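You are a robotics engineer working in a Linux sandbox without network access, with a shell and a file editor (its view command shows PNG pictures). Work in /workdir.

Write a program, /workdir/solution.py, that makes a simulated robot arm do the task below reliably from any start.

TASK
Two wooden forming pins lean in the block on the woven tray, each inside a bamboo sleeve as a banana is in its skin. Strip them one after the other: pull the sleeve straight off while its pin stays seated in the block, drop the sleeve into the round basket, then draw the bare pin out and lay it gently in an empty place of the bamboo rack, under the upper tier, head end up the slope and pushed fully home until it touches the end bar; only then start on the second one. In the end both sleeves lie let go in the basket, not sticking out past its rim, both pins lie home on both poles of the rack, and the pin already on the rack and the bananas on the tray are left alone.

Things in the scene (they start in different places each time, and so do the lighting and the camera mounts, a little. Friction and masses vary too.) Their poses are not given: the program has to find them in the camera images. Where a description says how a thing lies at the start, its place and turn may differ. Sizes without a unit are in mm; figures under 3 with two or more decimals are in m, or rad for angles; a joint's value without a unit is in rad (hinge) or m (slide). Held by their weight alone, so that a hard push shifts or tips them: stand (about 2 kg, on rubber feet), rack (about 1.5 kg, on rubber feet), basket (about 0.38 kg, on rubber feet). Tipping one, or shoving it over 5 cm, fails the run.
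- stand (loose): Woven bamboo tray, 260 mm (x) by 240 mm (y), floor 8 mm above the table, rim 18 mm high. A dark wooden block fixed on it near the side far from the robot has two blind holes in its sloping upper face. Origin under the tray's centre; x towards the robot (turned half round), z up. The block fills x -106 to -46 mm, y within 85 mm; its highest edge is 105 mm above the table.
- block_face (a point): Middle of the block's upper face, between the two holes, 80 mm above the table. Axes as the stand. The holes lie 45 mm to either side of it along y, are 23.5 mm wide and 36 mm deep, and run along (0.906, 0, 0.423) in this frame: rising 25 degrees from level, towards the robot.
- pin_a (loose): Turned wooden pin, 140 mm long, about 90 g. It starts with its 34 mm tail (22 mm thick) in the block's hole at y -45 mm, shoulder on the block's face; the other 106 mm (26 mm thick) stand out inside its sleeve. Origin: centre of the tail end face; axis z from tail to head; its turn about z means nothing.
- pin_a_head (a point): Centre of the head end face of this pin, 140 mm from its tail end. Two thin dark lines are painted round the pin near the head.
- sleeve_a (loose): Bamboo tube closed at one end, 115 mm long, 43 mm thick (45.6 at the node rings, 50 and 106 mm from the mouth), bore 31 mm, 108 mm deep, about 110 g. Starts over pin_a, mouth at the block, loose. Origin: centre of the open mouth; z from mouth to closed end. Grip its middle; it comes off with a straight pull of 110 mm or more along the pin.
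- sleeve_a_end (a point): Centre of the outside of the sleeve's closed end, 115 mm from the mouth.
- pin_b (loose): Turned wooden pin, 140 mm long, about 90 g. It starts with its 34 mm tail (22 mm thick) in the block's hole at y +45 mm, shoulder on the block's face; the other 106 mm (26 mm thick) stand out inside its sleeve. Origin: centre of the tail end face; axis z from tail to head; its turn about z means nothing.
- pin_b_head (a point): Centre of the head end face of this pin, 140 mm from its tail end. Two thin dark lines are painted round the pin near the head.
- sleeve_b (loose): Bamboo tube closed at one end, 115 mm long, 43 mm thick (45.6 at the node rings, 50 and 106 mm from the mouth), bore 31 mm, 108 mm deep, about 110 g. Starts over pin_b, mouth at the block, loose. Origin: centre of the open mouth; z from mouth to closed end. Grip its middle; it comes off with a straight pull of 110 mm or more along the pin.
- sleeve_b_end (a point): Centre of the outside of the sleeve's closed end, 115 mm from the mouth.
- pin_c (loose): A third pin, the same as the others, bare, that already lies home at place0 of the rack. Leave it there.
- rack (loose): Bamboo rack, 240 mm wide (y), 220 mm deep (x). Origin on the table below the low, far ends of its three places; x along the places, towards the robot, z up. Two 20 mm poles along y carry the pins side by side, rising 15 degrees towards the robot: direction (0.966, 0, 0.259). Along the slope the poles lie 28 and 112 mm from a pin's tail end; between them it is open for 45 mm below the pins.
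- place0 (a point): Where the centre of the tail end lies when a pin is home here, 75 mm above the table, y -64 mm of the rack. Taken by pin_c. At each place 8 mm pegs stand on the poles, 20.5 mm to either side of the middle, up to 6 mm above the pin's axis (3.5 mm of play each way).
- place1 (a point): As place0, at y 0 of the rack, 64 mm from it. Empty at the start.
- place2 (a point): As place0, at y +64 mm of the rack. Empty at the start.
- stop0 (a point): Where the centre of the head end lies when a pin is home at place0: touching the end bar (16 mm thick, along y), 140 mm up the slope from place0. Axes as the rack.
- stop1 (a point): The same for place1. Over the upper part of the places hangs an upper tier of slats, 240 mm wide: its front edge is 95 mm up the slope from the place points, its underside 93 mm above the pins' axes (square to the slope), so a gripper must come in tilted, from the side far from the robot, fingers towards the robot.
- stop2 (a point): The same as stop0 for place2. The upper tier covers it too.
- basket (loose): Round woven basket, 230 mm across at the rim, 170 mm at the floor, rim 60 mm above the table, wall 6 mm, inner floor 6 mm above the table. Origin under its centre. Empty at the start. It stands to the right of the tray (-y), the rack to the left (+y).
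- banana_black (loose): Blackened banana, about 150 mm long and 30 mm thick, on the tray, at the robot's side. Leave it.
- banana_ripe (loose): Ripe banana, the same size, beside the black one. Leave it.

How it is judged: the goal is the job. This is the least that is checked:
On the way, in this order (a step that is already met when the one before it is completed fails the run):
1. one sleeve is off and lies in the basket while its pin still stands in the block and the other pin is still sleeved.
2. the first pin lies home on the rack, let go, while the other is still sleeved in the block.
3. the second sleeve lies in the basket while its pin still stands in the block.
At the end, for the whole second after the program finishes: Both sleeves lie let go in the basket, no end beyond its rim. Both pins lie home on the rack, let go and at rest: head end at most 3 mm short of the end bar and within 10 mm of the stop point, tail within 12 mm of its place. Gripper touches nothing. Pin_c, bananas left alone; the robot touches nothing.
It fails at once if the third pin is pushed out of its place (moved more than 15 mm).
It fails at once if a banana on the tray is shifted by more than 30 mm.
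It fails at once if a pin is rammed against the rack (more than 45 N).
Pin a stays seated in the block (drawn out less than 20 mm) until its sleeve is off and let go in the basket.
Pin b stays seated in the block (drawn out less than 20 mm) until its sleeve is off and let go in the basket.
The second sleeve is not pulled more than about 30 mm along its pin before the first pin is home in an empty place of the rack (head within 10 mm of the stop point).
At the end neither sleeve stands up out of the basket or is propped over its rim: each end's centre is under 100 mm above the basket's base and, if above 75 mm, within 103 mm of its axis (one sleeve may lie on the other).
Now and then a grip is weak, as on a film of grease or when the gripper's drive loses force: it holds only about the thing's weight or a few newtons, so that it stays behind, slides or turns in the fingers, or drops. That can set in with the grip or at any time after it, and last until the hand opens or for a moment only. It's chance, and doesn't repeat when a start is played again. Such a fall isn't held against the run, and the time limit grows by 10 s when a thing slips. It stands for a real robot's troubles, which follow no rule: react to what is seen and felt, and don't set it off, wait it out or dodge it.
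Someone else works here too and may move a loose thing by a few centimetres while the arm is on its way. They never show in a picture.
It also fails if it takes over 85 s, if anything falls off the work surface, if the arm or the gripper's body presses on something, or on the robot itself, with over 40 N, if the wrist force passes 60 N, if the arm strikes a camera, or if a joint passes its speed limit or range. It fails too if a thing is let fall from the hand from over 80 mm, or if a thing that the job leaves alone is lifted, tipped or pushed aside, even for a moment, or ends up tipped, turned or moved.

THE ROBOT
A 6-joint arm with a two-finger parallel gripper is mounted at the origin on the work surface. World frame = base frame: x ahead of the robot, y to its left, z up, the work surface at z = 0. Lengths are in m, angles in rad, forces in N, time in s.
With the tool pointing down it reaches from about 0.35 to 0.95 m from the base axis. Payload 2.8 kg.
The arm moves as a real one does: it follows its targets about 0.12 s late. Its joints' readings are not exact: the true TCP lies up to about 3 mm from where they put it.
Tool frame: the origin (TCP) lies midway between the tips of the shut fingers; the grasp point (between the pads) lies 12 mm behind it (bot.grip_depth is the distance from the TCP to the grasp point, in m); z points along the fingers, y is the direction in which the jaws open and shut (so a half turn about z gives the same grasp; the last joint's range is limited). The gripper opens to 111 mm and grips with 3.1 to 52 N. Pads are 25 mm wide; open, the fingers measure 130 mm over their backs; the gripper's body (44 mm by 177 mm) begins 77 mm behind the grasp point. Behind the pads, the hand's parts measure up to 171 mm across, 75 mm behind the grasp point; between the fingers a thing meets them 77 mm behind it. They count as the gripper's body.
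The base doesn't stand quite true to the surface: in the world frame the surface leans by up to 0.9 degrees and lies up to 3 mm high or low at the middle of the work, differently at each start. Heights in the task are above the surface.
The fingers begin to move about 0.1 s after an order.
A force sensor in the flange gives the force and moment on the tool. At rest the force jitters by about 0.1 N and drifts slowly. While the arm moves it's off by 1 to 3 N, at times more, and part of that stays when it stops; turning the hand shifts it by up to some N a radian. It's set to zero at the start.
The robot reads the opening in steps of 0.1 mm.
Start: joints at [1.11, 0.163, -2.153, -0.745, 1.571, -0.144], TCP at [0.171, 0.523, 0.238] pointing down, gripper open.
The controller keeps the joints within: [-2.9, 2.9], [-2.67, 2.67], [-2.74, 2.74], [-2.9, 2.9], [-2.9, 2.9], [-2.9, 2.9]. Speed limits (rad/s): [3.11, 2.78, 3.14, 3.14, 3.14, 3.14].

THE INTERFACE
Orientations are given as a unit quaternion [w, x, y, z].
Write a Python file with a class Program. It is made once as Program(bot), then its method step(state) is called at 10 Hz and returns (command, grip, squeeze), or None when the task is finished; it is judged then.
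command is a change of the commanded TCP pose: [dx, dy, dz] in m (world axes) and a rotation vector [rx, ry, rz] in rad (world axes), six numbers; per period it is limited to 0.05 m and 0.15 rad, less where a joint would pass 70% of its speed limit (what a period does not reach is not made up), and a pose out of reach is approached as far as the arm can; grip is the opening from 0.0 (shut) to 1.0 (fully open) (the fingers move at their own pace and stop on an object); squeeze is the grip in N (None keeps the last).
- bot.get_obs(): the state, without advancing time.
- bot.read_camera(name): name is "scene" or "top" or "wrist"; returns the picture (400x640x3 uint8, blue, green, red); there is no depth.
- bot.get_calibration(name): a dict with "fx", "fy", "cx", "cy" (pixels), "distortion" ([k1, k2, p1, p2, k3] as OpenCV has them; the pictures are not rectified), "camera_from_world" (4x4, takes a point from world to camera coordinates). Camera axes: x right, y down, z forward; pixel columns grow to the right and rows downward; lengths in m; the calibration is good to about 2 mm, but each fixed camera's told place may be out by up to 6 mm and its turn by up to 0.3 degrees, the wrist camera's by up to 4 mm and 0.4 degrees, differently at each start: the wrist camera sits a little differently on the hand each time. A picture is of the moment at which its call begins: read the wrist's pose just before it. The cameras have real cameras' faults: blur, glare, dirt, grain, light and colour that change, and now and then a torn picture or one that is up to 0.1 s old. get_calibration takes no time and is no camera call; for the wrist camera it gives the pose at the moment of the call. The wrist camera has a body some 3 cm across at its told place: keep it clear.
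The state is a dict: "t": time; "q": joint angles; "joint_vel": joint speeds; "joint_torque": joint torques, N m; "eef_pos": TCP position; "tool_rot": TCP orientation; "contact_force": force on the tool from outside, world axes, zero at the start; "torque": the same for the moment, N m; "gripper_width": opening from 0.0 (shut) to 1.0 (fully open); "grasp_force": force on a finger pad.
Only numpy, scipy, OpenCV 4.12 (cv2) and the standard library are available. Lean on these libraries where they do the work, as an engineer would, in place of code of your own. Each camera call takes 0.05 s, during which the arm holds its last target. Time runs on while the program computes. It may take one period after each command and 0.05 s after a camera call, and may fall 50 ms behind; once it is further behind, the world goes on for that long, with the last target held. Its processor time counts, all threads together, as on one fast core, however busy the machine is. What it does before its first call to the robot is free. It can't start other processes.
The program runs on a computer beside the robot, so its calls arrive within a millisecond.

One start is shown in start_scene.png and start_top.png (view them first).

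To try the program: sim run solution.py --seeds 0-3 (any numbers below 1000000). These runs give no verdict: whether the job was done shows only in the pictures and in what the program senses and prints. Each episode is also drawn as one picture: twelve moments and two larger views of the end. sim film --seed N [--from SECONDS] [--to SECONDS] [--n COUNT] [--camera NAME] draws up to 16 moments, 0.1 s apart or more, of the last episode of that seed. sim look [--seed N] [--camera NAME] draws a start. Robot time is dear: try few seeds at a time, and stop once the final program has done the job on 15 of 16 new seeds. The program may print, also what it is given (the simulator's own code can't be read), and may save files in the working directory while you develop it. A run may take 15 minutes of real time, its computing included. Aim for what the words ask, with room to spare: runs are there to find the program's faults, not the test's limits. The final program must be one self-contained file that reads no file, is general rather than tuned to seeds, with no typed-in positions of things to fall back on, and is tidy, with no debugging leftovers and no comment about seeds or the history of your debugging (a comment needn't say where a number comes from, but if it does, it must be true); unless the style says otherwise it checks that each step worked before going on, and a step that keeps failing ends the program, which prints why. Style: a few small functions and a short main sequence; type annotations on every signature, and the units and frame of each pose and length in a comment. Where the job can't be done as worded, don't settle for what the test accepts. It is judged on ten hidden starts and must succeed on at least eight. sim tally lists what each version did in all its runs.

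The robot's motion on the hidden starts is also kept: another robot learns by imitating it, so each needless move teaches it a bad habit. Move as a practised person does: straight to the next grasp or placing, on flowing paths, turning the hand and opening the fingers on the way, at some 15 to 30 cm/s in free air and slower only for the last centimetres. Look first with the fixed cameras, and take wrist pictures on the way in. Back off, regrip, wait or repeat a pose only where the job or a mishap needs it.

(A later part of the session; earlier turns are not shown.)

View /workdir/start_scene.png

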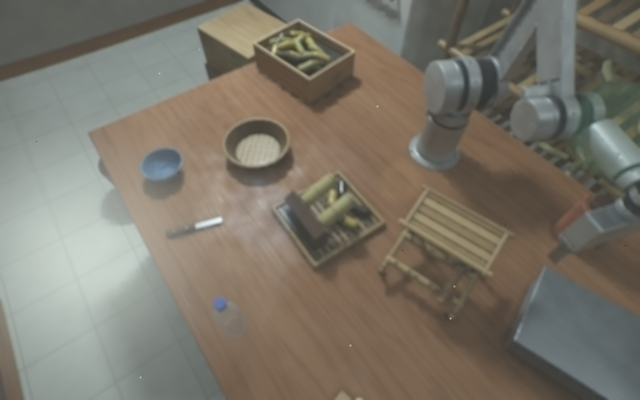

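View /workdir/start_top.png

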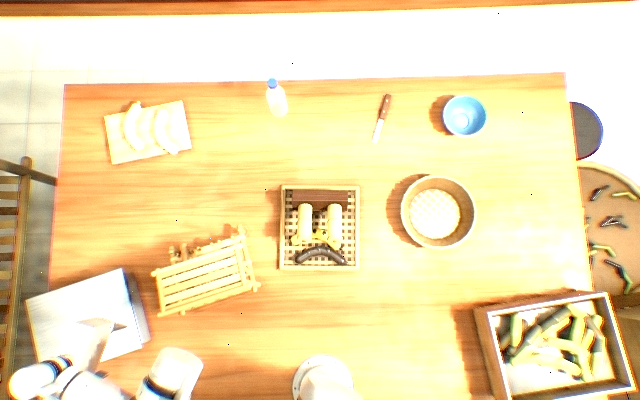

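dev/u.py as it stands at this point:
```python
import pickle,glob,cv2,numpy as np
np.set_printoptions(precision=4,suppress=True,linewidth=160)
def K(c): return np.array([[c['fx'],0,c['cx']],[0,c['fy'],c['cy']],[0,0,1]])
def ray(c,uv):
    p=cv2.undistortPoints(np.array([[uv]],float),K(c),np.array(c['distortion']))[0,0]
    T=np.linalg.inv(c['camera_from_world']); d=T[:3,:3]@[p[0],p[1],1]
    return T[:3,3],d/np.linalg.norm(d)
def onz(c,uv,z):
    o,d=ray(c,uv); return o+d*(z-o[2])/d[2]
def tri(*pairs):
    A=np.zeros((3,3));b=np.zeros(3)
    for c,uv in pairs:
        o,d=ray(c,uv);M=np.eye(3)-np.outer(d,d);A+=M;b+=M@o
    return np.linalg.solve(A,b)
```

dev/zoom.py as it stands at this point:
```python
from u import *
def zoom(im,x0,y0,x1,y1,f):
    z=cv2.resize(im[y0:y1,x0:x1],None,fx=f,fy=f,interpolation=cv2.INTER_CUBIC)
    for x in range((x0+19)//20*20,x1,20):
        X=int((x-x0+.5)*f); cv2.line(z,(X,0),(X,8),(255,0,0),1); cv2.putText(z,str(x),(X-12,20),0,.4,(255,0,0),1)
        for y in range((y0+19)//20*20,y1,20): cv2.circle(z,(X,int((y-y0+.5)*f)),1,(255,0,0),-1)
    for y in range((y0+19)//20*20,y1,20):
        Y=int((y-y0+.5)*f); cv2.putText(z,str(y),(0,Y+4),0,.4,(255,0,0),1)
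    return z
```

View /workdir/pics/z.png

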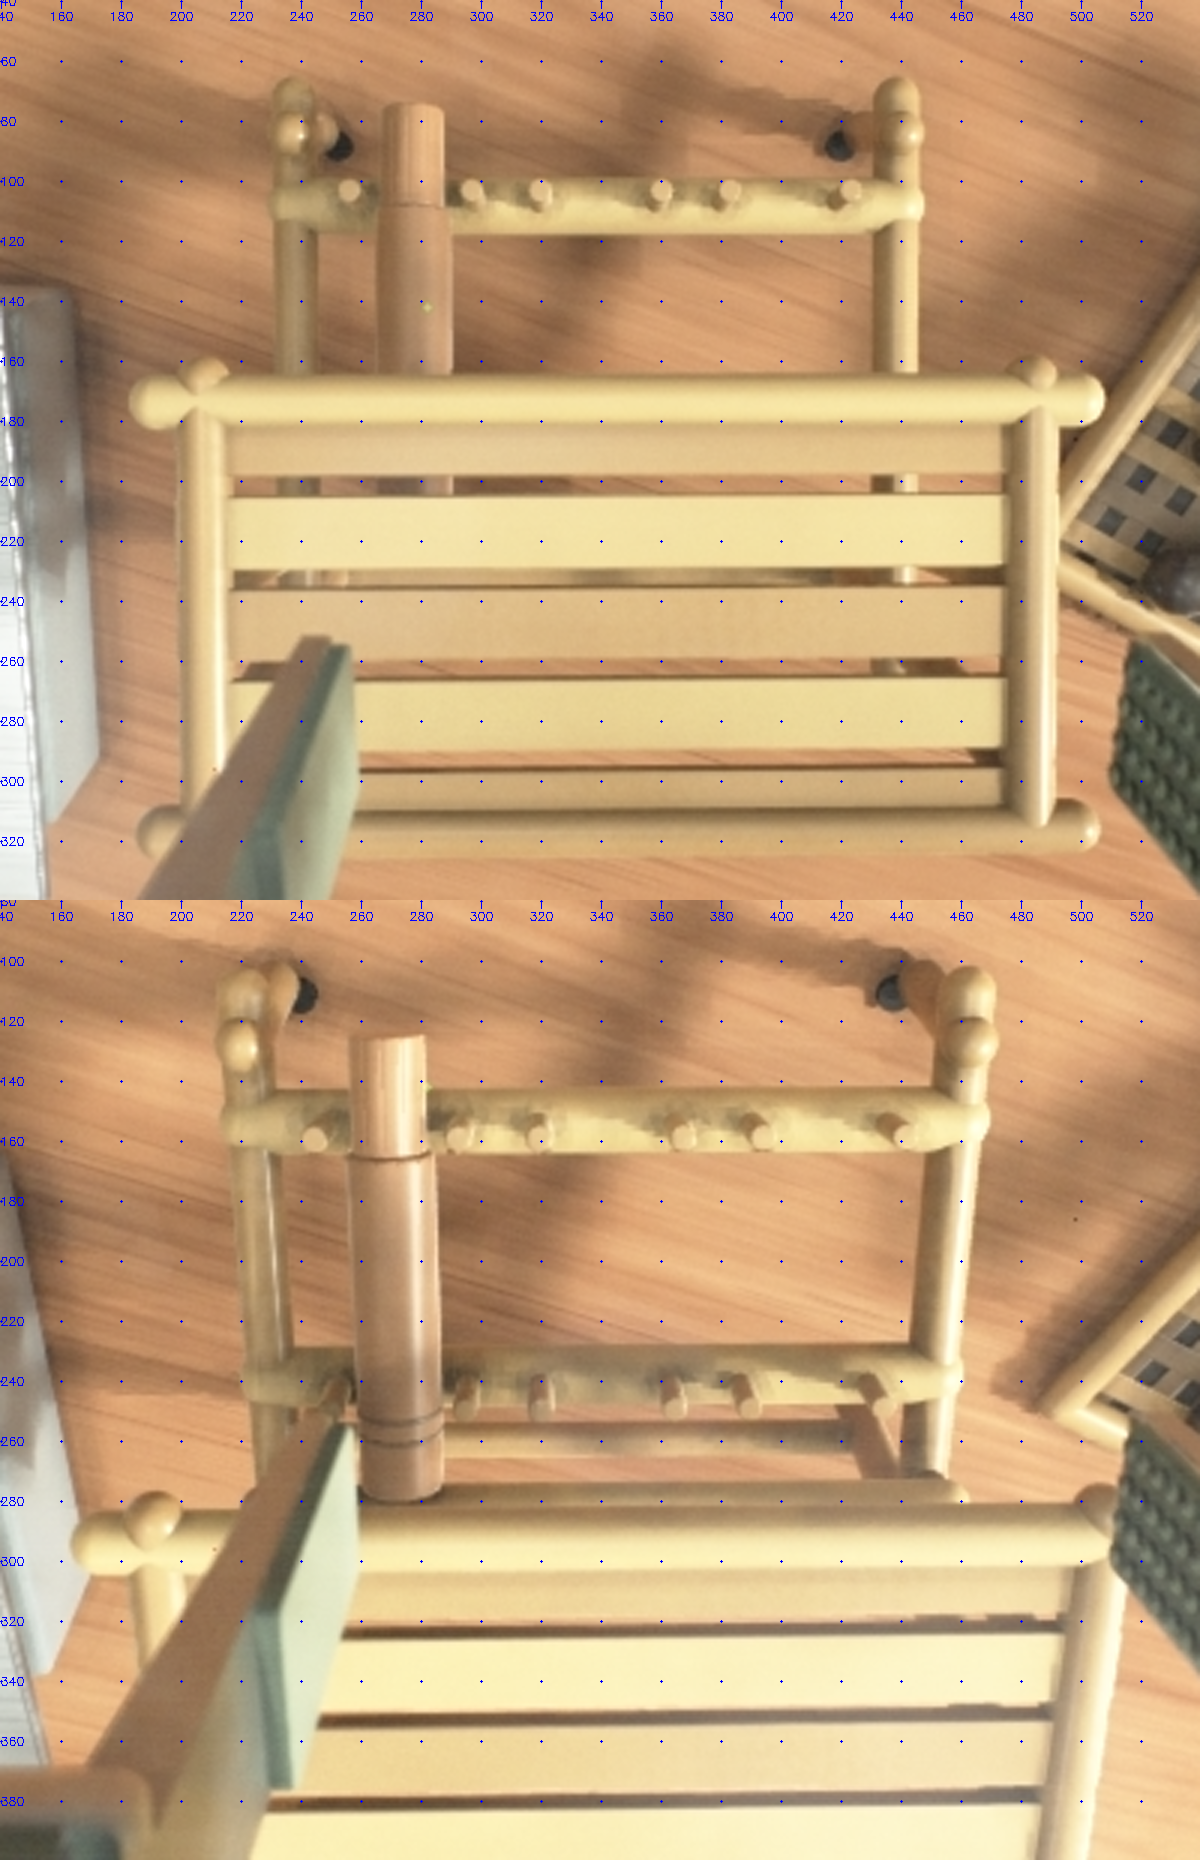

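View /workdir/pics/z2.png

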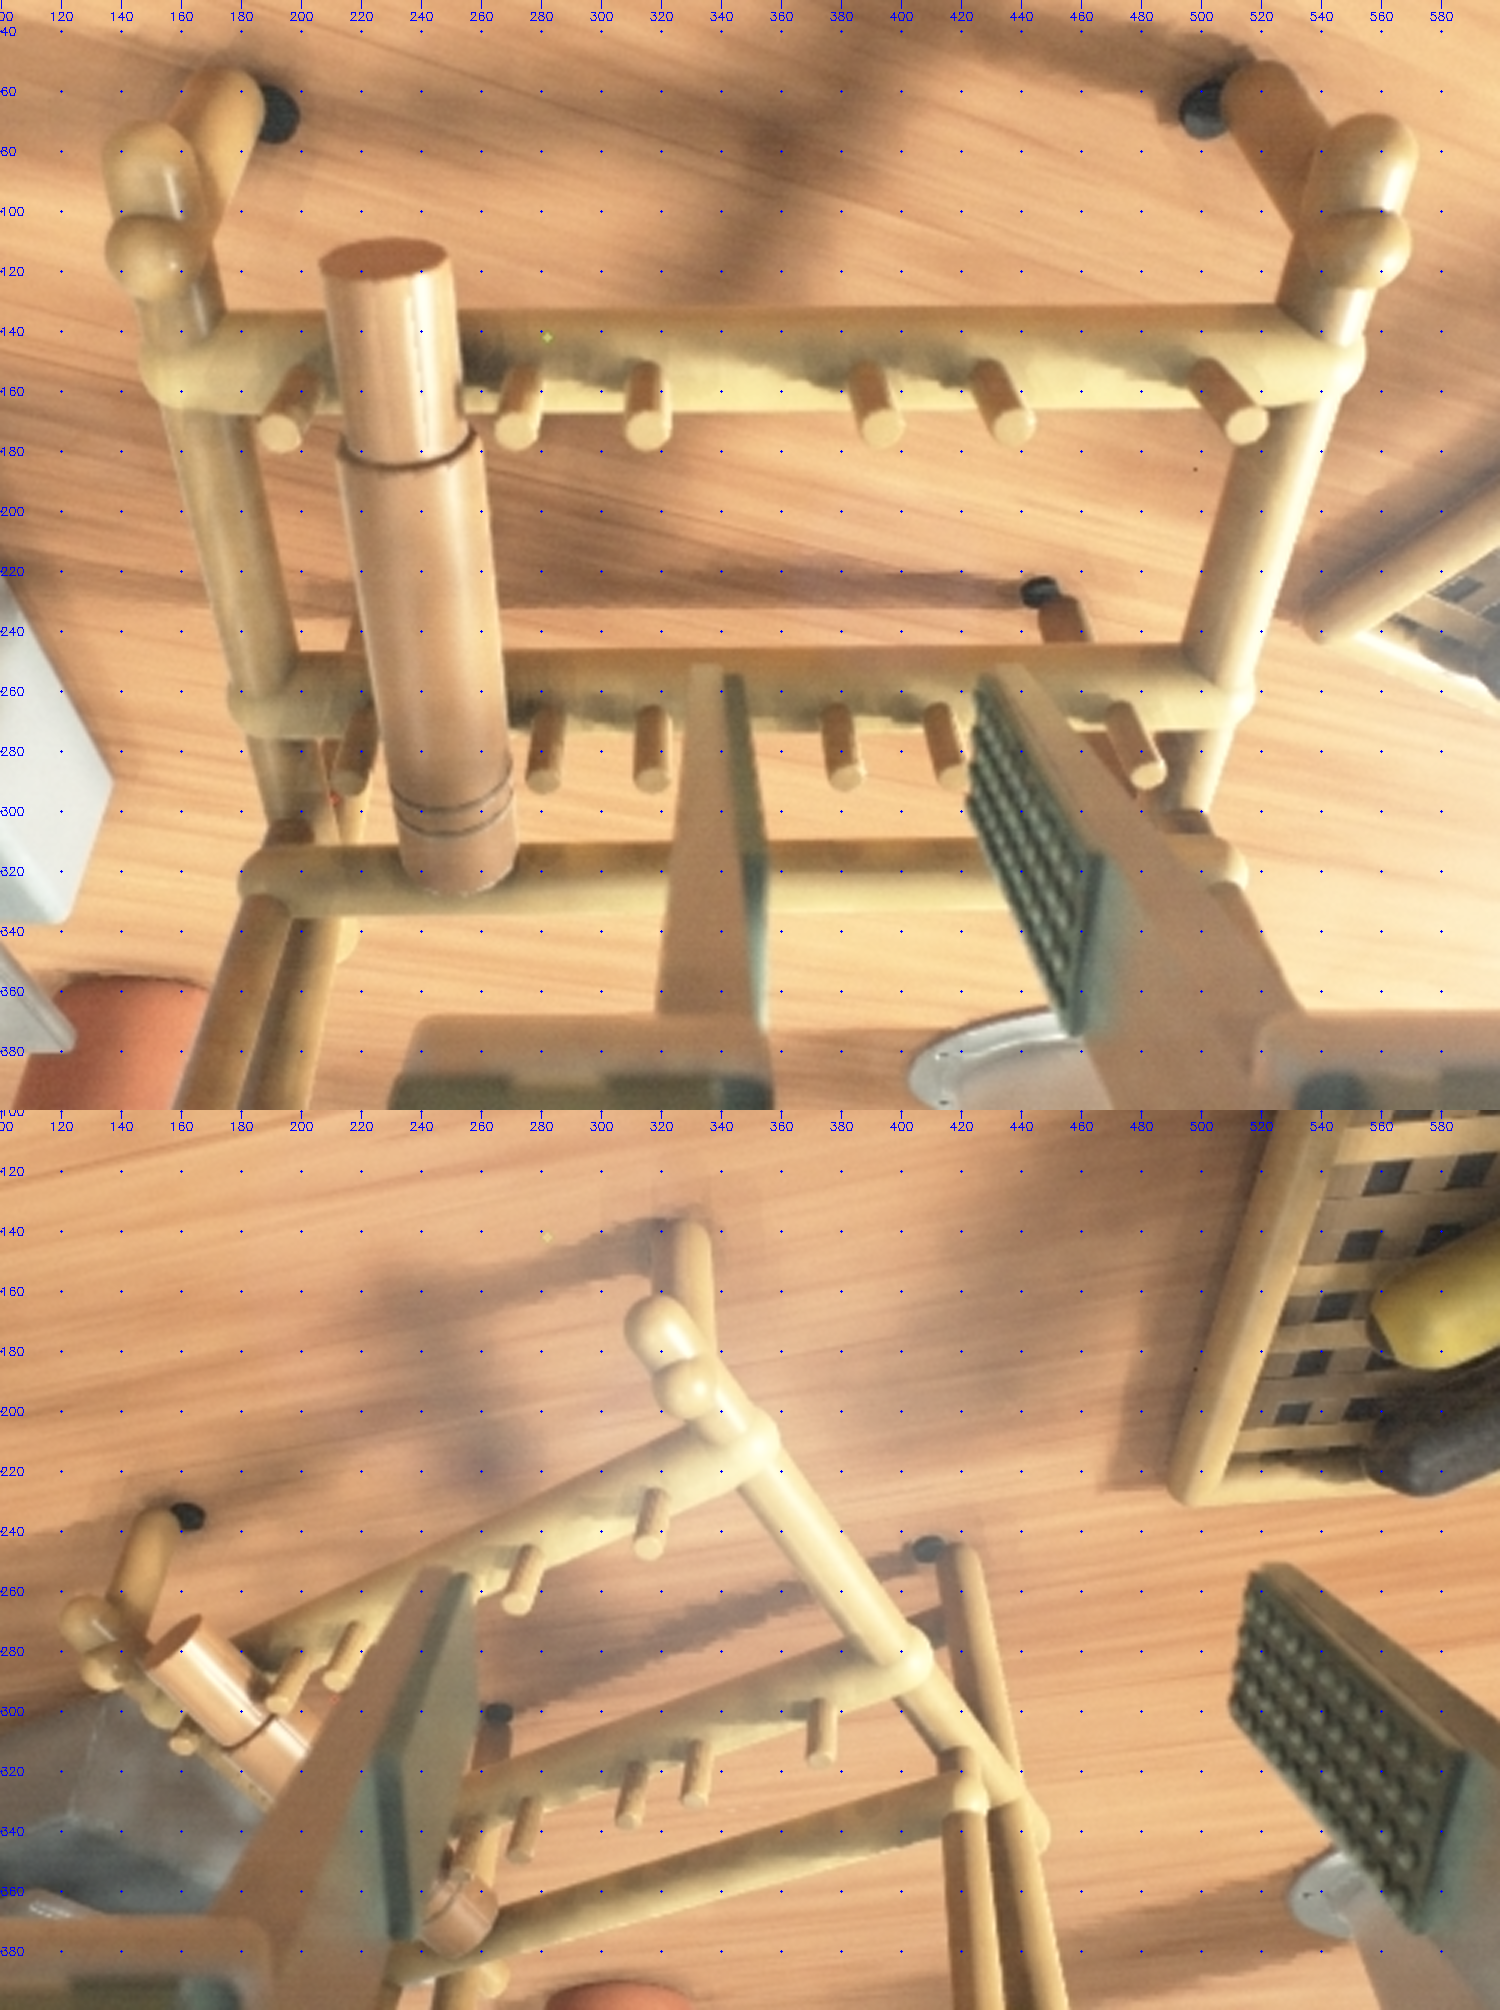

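```bash
cd /workdir/dev; cat > ba.py <<'E'
from u import *
from scipy.optimize import least_squares
from scipy.spatial.transform import Rotation as R
log,pics=pickle.load(open('../data/survey.pkl','rb'))
a=np.radians(15)
def S(s,y,n): return np.array([s*np.cos(a)-n*np.sin(a),y,75+s*np.sin(a)+n*np.cos(a)])/1000
Y=[-84.5,-43.5,-20.5,20.5,43.5,84.5]
known=[]
for i,s,l in [(1,28,[(256,103),(297,103),(320,103),(360,103),(383,103),(423,103)]),(2,28,[(245,159),(292,159),(319,159),(367,159),(393,158.5),(440,158.5)]),
 (2,112,[None,(295,249.5),(320,249.5),(364.5,249),(389.5,248.5),(434,248)]),(6,28,[(192.5,174.5),(271.5,174),(315.5,173.5),(394,173),(437.5,172.5),(515.5,172)]),
 (6,112,[(216,290),(281,289),(317,288.5),(381.5,287.5),(417,287),(482.5,286.5)]),(7,28,[(160,311),(193,296),(212,288.5),None,(272.5,263.5),(316,245)]),(7,112,[None,None,(273.5,347),(310,335),(331,328),(373,314)])]:
    known+=[(i,S(s,y,6),uv) for y,uv in zip(Y,l) if uv]
def T(v):
    M=np.eye(4);M[:3,:3]=R.from_rotvec(v[3:]).as_matrix();M[:3,3]=v[:3];return M
def pose(x): return T([*x[:3],x[4],x[5],0])@T([0,0,0,0,0,x[3]])
def proj(x,i,p):
    c=pics[i][1];q=(T(x[6:12])@c['camera_from_world']@pose(x)@np.r_[p,1])[:3];return (K(c)@q)[:2]/q[2]
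def f(x): return np.r_[np.concatenate([proj(x,i,p)-uv for i,p,uv in known]),x[4:6]/.01,x[6:9]/.003,x[9:12]/.004]
r=least_squares(f,[.49,.4,0,np.pi+.36]+[0]*8);x=r.x;print(x,np.std(r.fun))
def pt(name,obs):
    g=lambda p:np.concatenate([proj(x,i,S(p[0],p[1]*sg,p[2]))-uv for i,sg,uv in obs])
    r=least_squares(g,[50,100,0]);print(name,r.x.round(1),(S(*r.x)*1000).round(1),r.fun.std().round(2))
pt('railtip',[(1,-1,(237.5,72.5)),(1,1,(438.5,72.5)),(2,-1,(220.5,111)),(2,1,(462,111)),(6,-1,(149.5,85)),(6,1,(557,82.5)),(7,1,(320,173))])
pt('legtop',[(1,-1,(236.5,84)),(1,1,(440.5,84)),(2,-1,(219,127)),(2,1,(464,126.5)),(6,-1,(149.5,115)),(6,1,(555,112)),(7,1,(328,192))])
pt('legbot',[(2,-1,(233,107)),(2,1,(447,107)),(6,-1,(176,64)),(6,1,(519,62)),(7,1,(328,144))])
pt('poleend',[(1,-1,(239,108)),(1,1,(438,107.5)),(2,-1,(224,153.5)),(2,1,(459,152.5)),(6,-1,(163,149)),(6,1,(538,148)),(7,1,(346,212))])
pt('pole2end',[(2,-1,(230,239)),(2,1,(451,237.5)),(6,-1,(190,262)),(6,1,(504,258.5)),(7,1,(399,283))])
pt('barend',[(6,-1,(191,324)),(6,1,(504,321)),(7,1,(418,327)),(2,1,(454,281))])
pt('tierfront',[(1,-1,(191.5,174)),(1,1,(499,173)),(2,-1,(174,294.5))])
pt('tierside',[(1,-1,(208,166)),(1,1,(484,165.5)),(2,-1,(190.5,286)),(2,1,(506,283))])
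pt('tierback',[(1,-1,(193,317)),(1,1,(498,316))])
pt('backleg',[(6,1,(453,234)),(7,1,(420,250))])
pt('railend',[(6,-1,(209,341)),(7,1,(441,340))])
pt('tail',[(6,-1,(227,116)),(7,-1,(157,276.5))])
np.save('ba.npy',x)
E
python3 ba.py;  python3 -c "
from zoom import *
log,pics=pickle.load(open('../data/survey.pkl','rb'))
cv2.imwrite('../pics/z.png',np.vstack([zoom(pics[8][2],160,0,560,320,3),zoom(pics[9][2],160,0,560,320,3)]))
cv2.imwrite('../pics/z2.png',np.vstack([zoom(pics[10][2],160,0,600,400,3),zoom(pics[11][2],160,0,600,300,3)]))
"
```

View /workdir/pics/z.png

View /workdir/pics/z2.png

```text
[ 0.5014  0.4137  0.0074  3.4995  0.0129 -0.0092  0.0019  0.0023 -0.0001  0.0006 -0.0057 -0.0025] 0.47957775734054453
railtip [-10.  108.2 -21.9] [ -4.  108.2  51.2] 0.75
legtop [  3.5 108.3 -14.5] [  7.1 108.3  61.9] 0.51
legbot [ -9.2 107.7 -68.4] [  8.8 107.7   6.6] 0.58
poleend [ 27.3 107.9 -20.1] [ 31.6 107.9  62.6] 0.95
pole2end [111.6 108.2 -19.6] [112.9 108.2  84.9] 0.52
barend [146.7 107.7   3.2] [140.9 107.7 116.1] 1.06
tierfront [101.  120.2 102.1] [ 71.2 120.2 199.8] 0.13
tierside [ 95.1 107.9 101.2] [ 65.6 107.9 197.4] 0.64
tierback [214.3 121.1 102.2] [180.6 121.1 229.2] 0.5
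backleg [ 163.5  108.2 -113.5] [187.4 108.2   7.7] 0.72
railend [194.9 107.9 -19.6] [193.3 107.9 106.5] 0.32
tail [-0.5 64.4 -2.2] [ 0.1 64.4 72.7] 0.26
```

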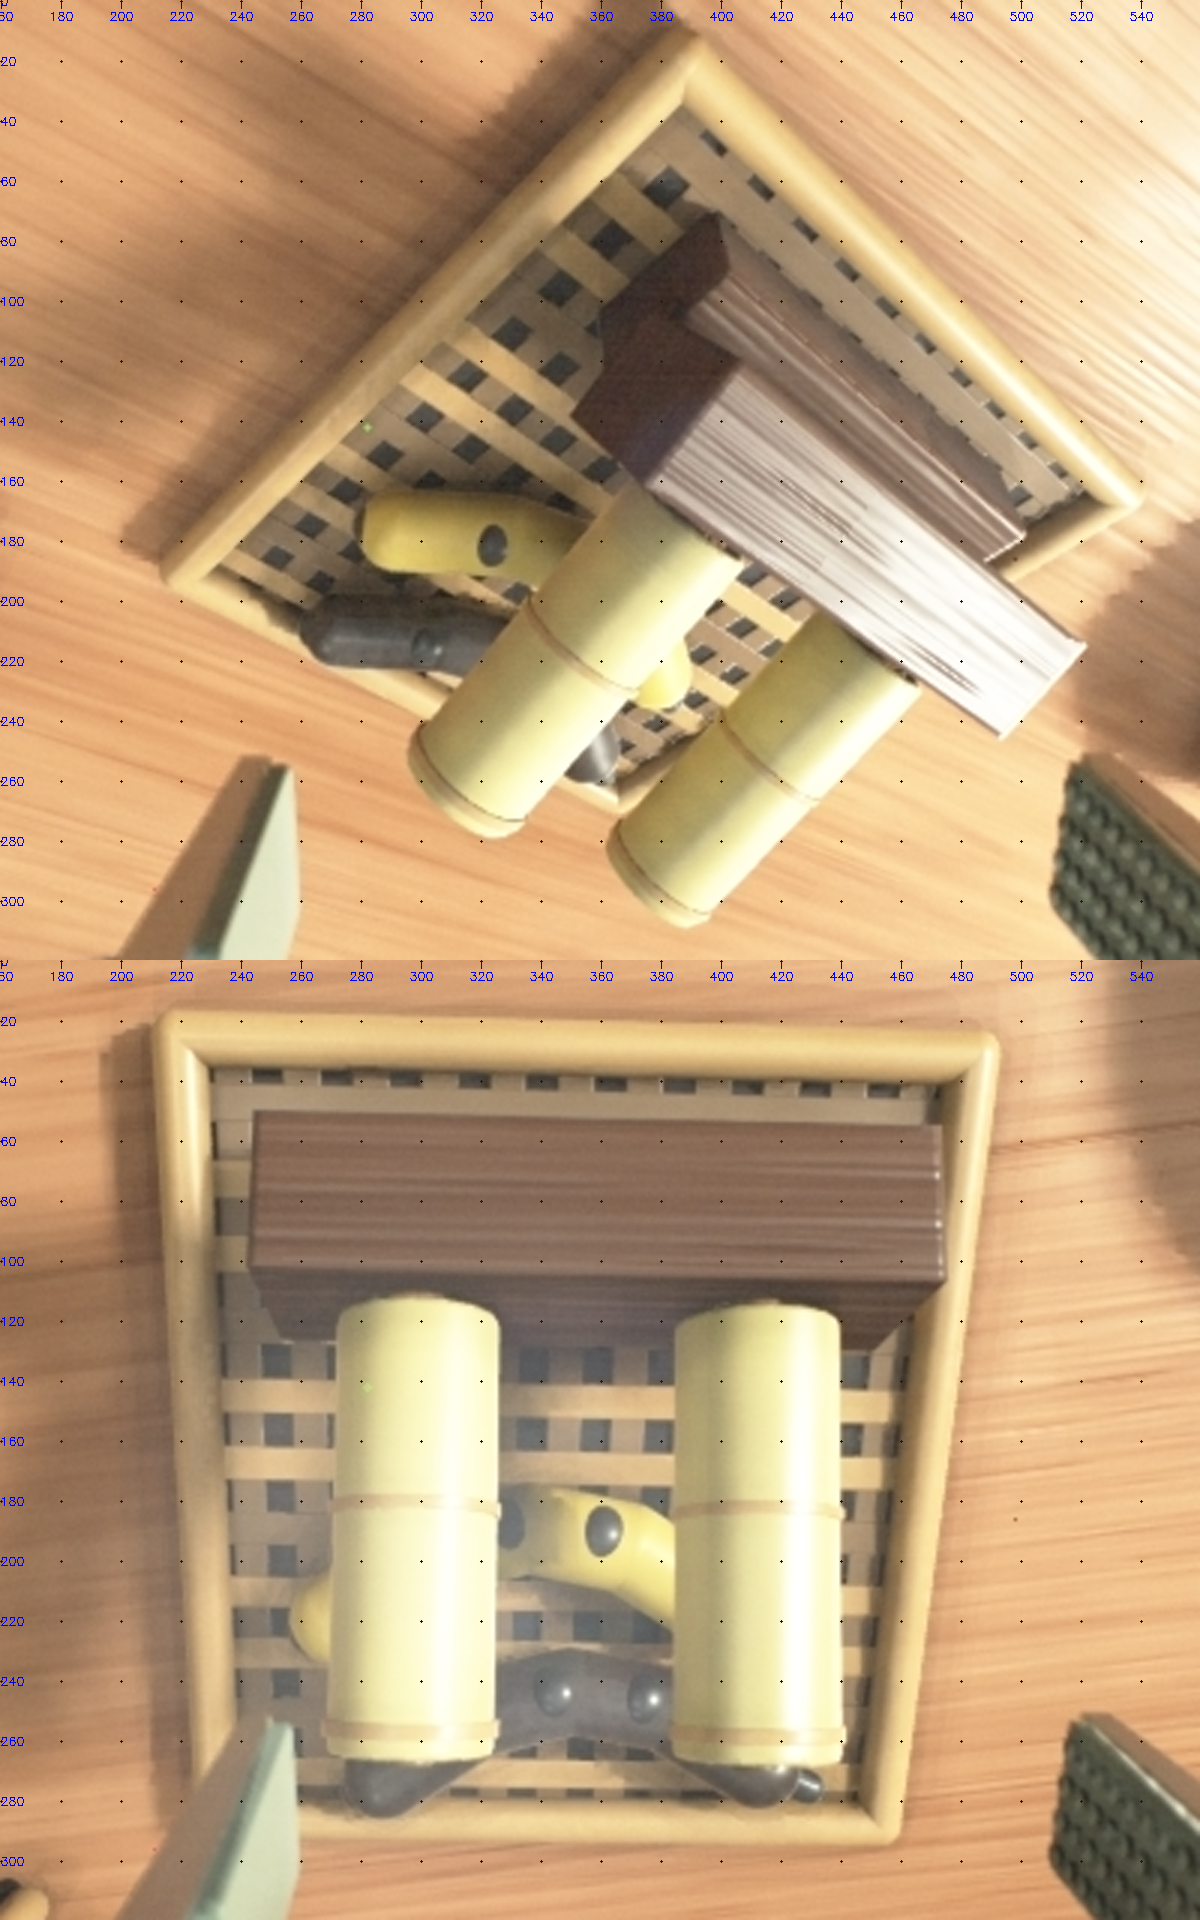

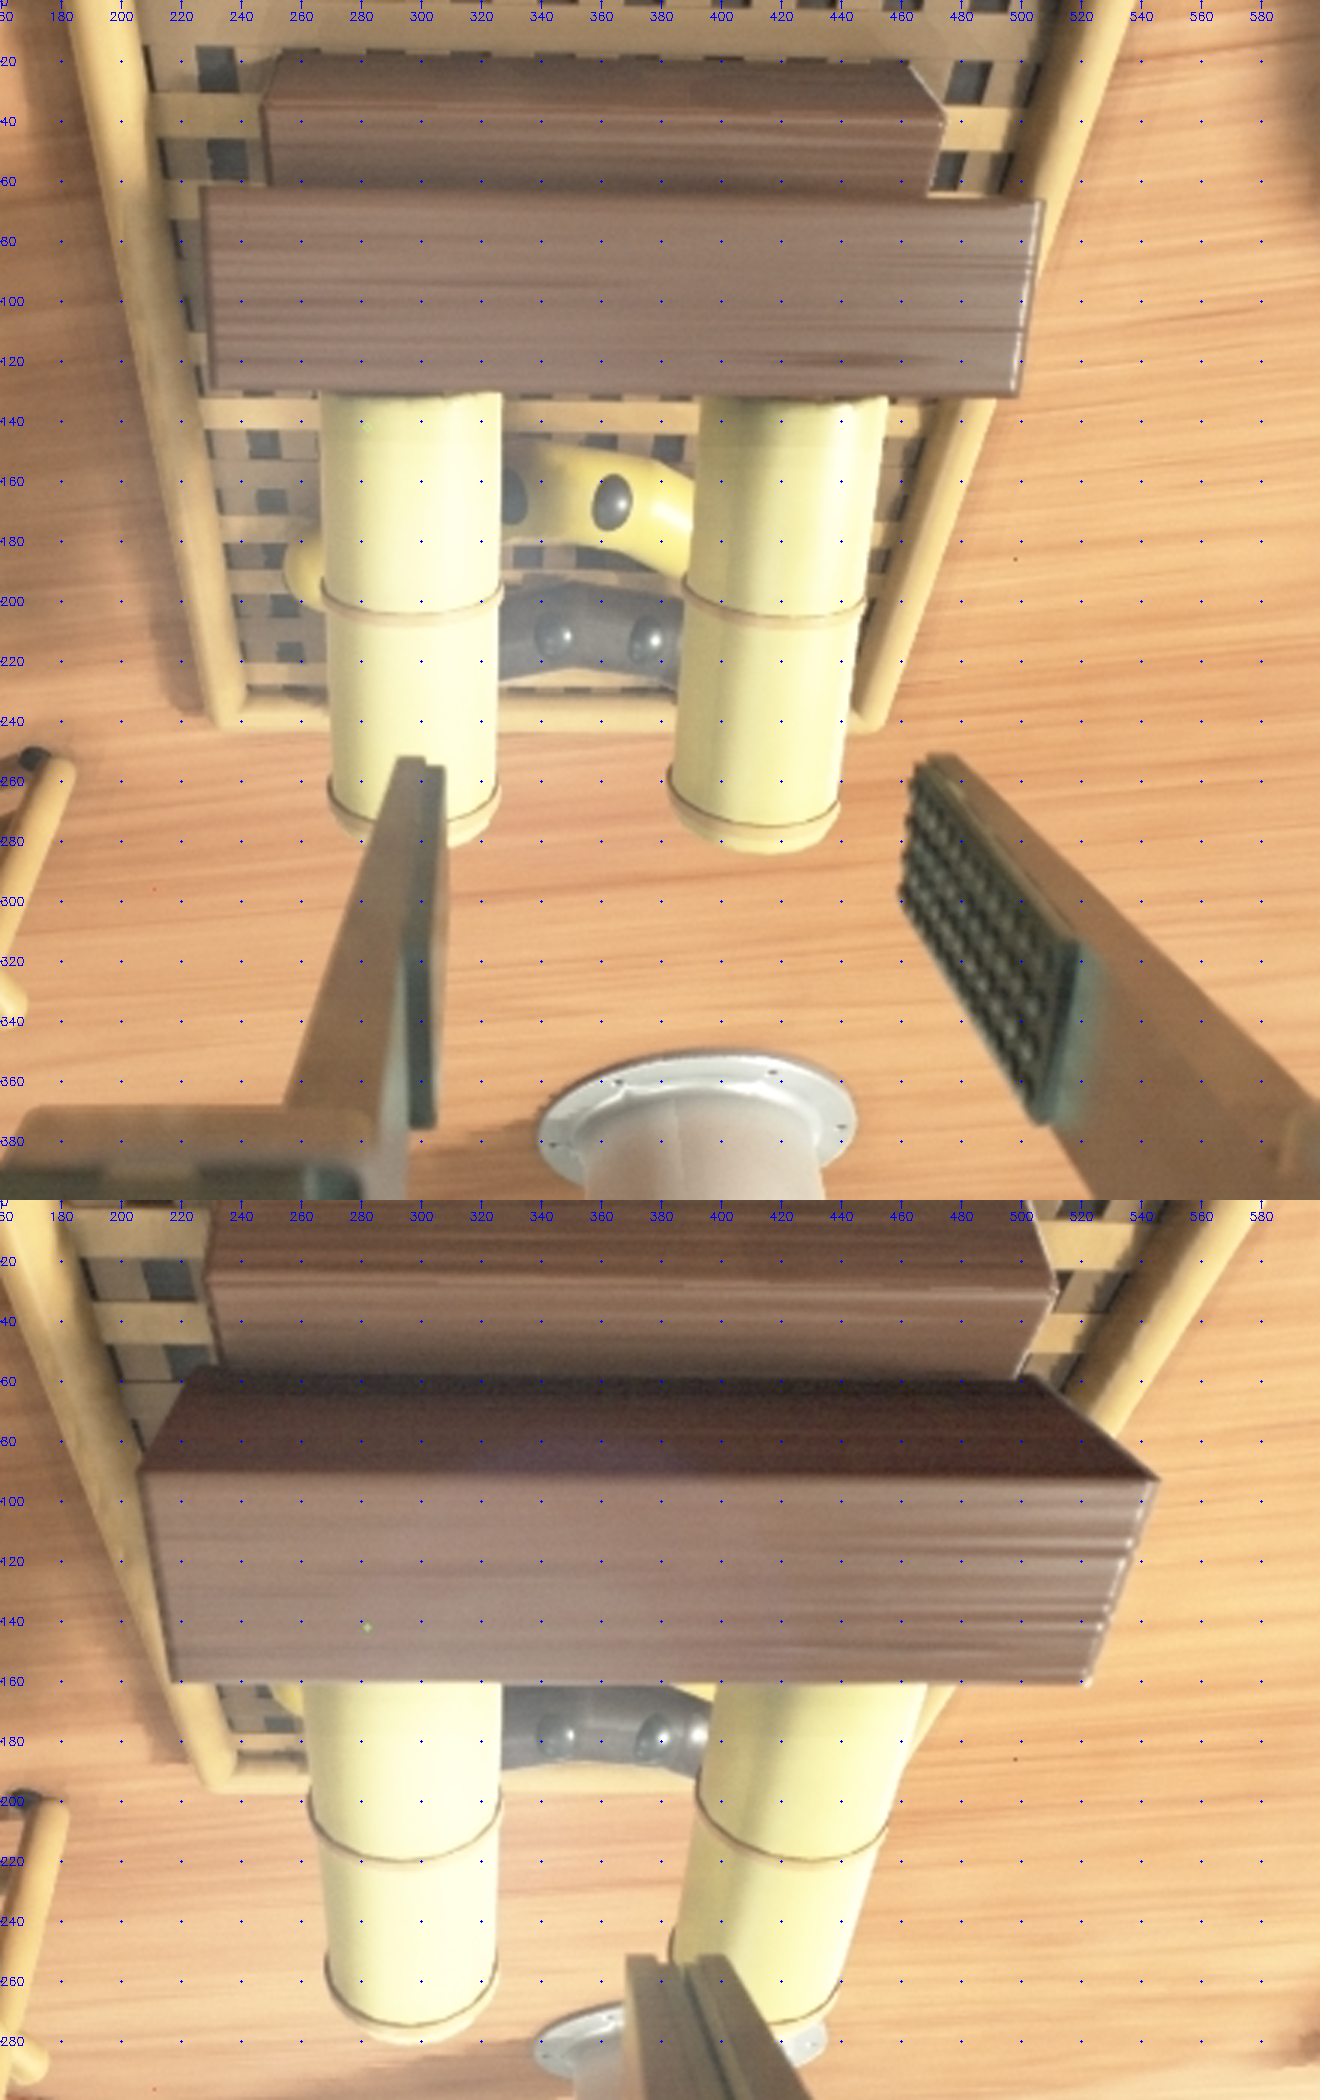

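```bash
cd /workdir/dev; cat > ba2.py <<'E'
from u import *
from scipy.optimize import least_squares
from scipy.spatial.transform import Rotation as R
log,pics=pickle.load(open('../data/survey.pkl','rb'))
x=np.load('ba.npy')
def T(v):
    M=np.eye(4);M[:3,:3]=R.from_rotvec(v[3:]).as_matrix();M[:3,3]=v[:3];return M
def pose(x): return T([*x[:3],x[4],x[5],0])@T([0,0,0,0,0,x[3]])
def proj(x,i,p):
    c=pics[i][1];q=(T(x[6:12])@c['camera_from_world']@pose(x)@np.r_[p,1])[:3];return (K(c)@q)[:2]/q[2]
P={'topback':[(8,-1,(407,120)),(8,1,(522,214.5)),(9,-1,(244,49.5)),(9,1,(474,54.5)),(10,-1,(226,61.5)),(10,1,(508,66)),(11,-1,(205,89.5)),(11,1,(546.5,92.5))],
'topfront':[(8,-1,(375,162)),(8,1,(493.5,246)),(9,-1,(242,102)),(9,1,(475,107)),(10,-1,(229,129.5)),(10,1,(499.5,132)),(11,-1,(216.5,160)),(11,1,(523,161))],
'facelow':[(8,-1,(350,137)),(9,-1,(254,126)),(9,1,(454,129.5))],
'basetop':[(8,-1,(402.5,88)),(8,1,(501.5,178)),(10,-1,(246.5,33)),(10,1,(475,38)),(11,-1,(227,26)),(11,1,(512,30))],
'basebot':[(8,-1,(398,71)),(10,-1,(253,17)),(10,1,(463,21))],
'rimfar':[(8,-1,(390,19)),(8,1,(535,165)),(9,-1,(219,24)),(9,1,(484,32))],
'rimnear':[(8,-1,(219,191)),(9,1,(453,287)),(10,-1,(236,238)),(10,1,(448,238)),(11,-1,(233,192))]}
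def f(v):
    xx=np.r_[v[:6],v[6:12]];p=v[12:].reshape(-1,3)
    r=[proj(xx,i,q*[1,sg,1])-uv for q,o in zip(p,P.values()) for i,sg,uv in o]
    return np.r_[np.concatenate(r),(v[6:12]-x[6:12])/.001,v[4:6]/.01,(p[1,2]-.105)*1e4,(p[5,0]+p[6,0])*1e4]
r=least_squares(f,np.r_[.51,.03,0,np.pi-.12,0,0,x[6:12],[0,.08,.05]*7]);print(r.x[:12],r.fun.std())
for k,p in zip(P,r.x[12:].reshape(-1,3)): print(k,(p*1000).round(1))
print([p[0]['gripper_width'] for p in pics])
s,c,_=pics[0]
TT=np.eye(4);TT[:3,:3]=R.from_quat(s['tool_rot'],scalar_first=True).as_matrix();TT[:3,3]=s['eef_pos']
C=T(r.x[6:12])@c['camera_from_world']@TT
def fp(name,obs):
    def g(p):
        o=[]
        for sg,w,uv in obs:
            q=(C@[p[0],sg*(p[1]+w*.0555),p[2],1])[:3];o+=list((K(c)@q)[:2]/q[2]-uv)
        return o
    r=least_squares(g,[0,0,0.]);print(name,(r.x*1000).round(1),r.fun.round(1))
fp('tip outer',[(-1,1,(240,251.5)),(-1,.6,(292.5,251.5)),(-1,.3,(330,251)),(-1,0,(368,251)),(1,1,(527,250.5)),(1,.6,(476,251)),(1,.3,(439.5,250.5)),(1,0,(401,251))])
fp('pad tip inner',[(-1,1,(256.5,255)),(-1,.6,(308,255)),(-1,.3,(347,254.5)),(1,1,(514.5,254.5)),(1,.6,(463.5,254.5)),(1,.3,(425.5,254.5))])
fp('pad root near',[(-1,1,(233,315)),(-1,.6,(304,315)),(-1,.3,(355,314))])
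fp('pad root far',[(-1,1,(238,376)),(-1,.6,(305,376)),(-1,.3,(355,374))])
fp('pad tip far',[(-1,1,(259,299)),(1,1,(509.5,297)),(1,.6,(459,297)),(1,.3,(421,296))])
fp('back root',[(-1,1,(168,368)),(-1,.6,(254,368)),(-1,.3,(318,367.5)),(1,.6,(591,367)),(1,.3,(534,367))])
E
python3 ba2.py; python3 -c "
from zoom import *
log,pics=pickle.load(open('../data/survey.pkl','rb'))
cv2.imwrite('../pics/z.png',np.vstack([zoom(pics[i][2],40,230,640,400,3) for i in (0,12,10,6,11)]))
"
```

View /workdir/pics/z.png

```text
[ 0.5087  0.0333  0.0043  2.9986  0.0085 -0.0012  0.003   0.0033  0.0001  0.0001 -0.0051 -0.0025] 0.6405824093663509
topback [-105.2   84.6   88.1]
topfront [-69.   84.8 105. ]
facelow [-46.2  85.8  55.4]
basetop [-103.9   78.8   40.4]
basebot [-104.7   78.1    9.2]
rimfar [-130.1  119.5   11.8]
rimnear [130.1 119.5  13.3]
[1.0005767844268205, 1.0005767844268205, 1.0005767844268205, 1.0005767844268205, 1.0005767844268205, 1.0005767844268205, 0.3010814708002884, 1.0005767844268205, 1.0005767844268205, 1.0005767844268205, 0.5995674116798847, 0.003893294881038212, 1.0005767844268205]
tip outer [12.8  6.8  1.1] [-0.3  0.  -1.4 -0.2 -0.3  0.2  0.2  0.1  0.6 -0.   0.5 -0.3 -1.5  0.3 -1.4 -0.1]
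pad tip inner [13.  -0.5 -3.2] [-1.5  0.1 -0.3 -0.   0.2  0.3  0.8 -0.3 -0.6 -0.1 -1.9  0. ]
pad root near [ 12.5  -0.7 -47.3] [ 0.4 -0.1 -0.8 -0.4  0.5  0.4]
pad root far [ -9.9  -0.9 -48.2] [ 0.  -0.4 -0.1 -0.7  0.   1.1]
pad tip far [-6.1 -1.2 -5.2] [-0.9 -1.1  0.5 -0.2 -0.4  0.1 -1.   1.2]
back root [ 12.5  11.1 -72. ] [-0.   0.5 -0.5  0.1 -0.5  0.3  2.8 -0.6 -3.8 -0.3]
```

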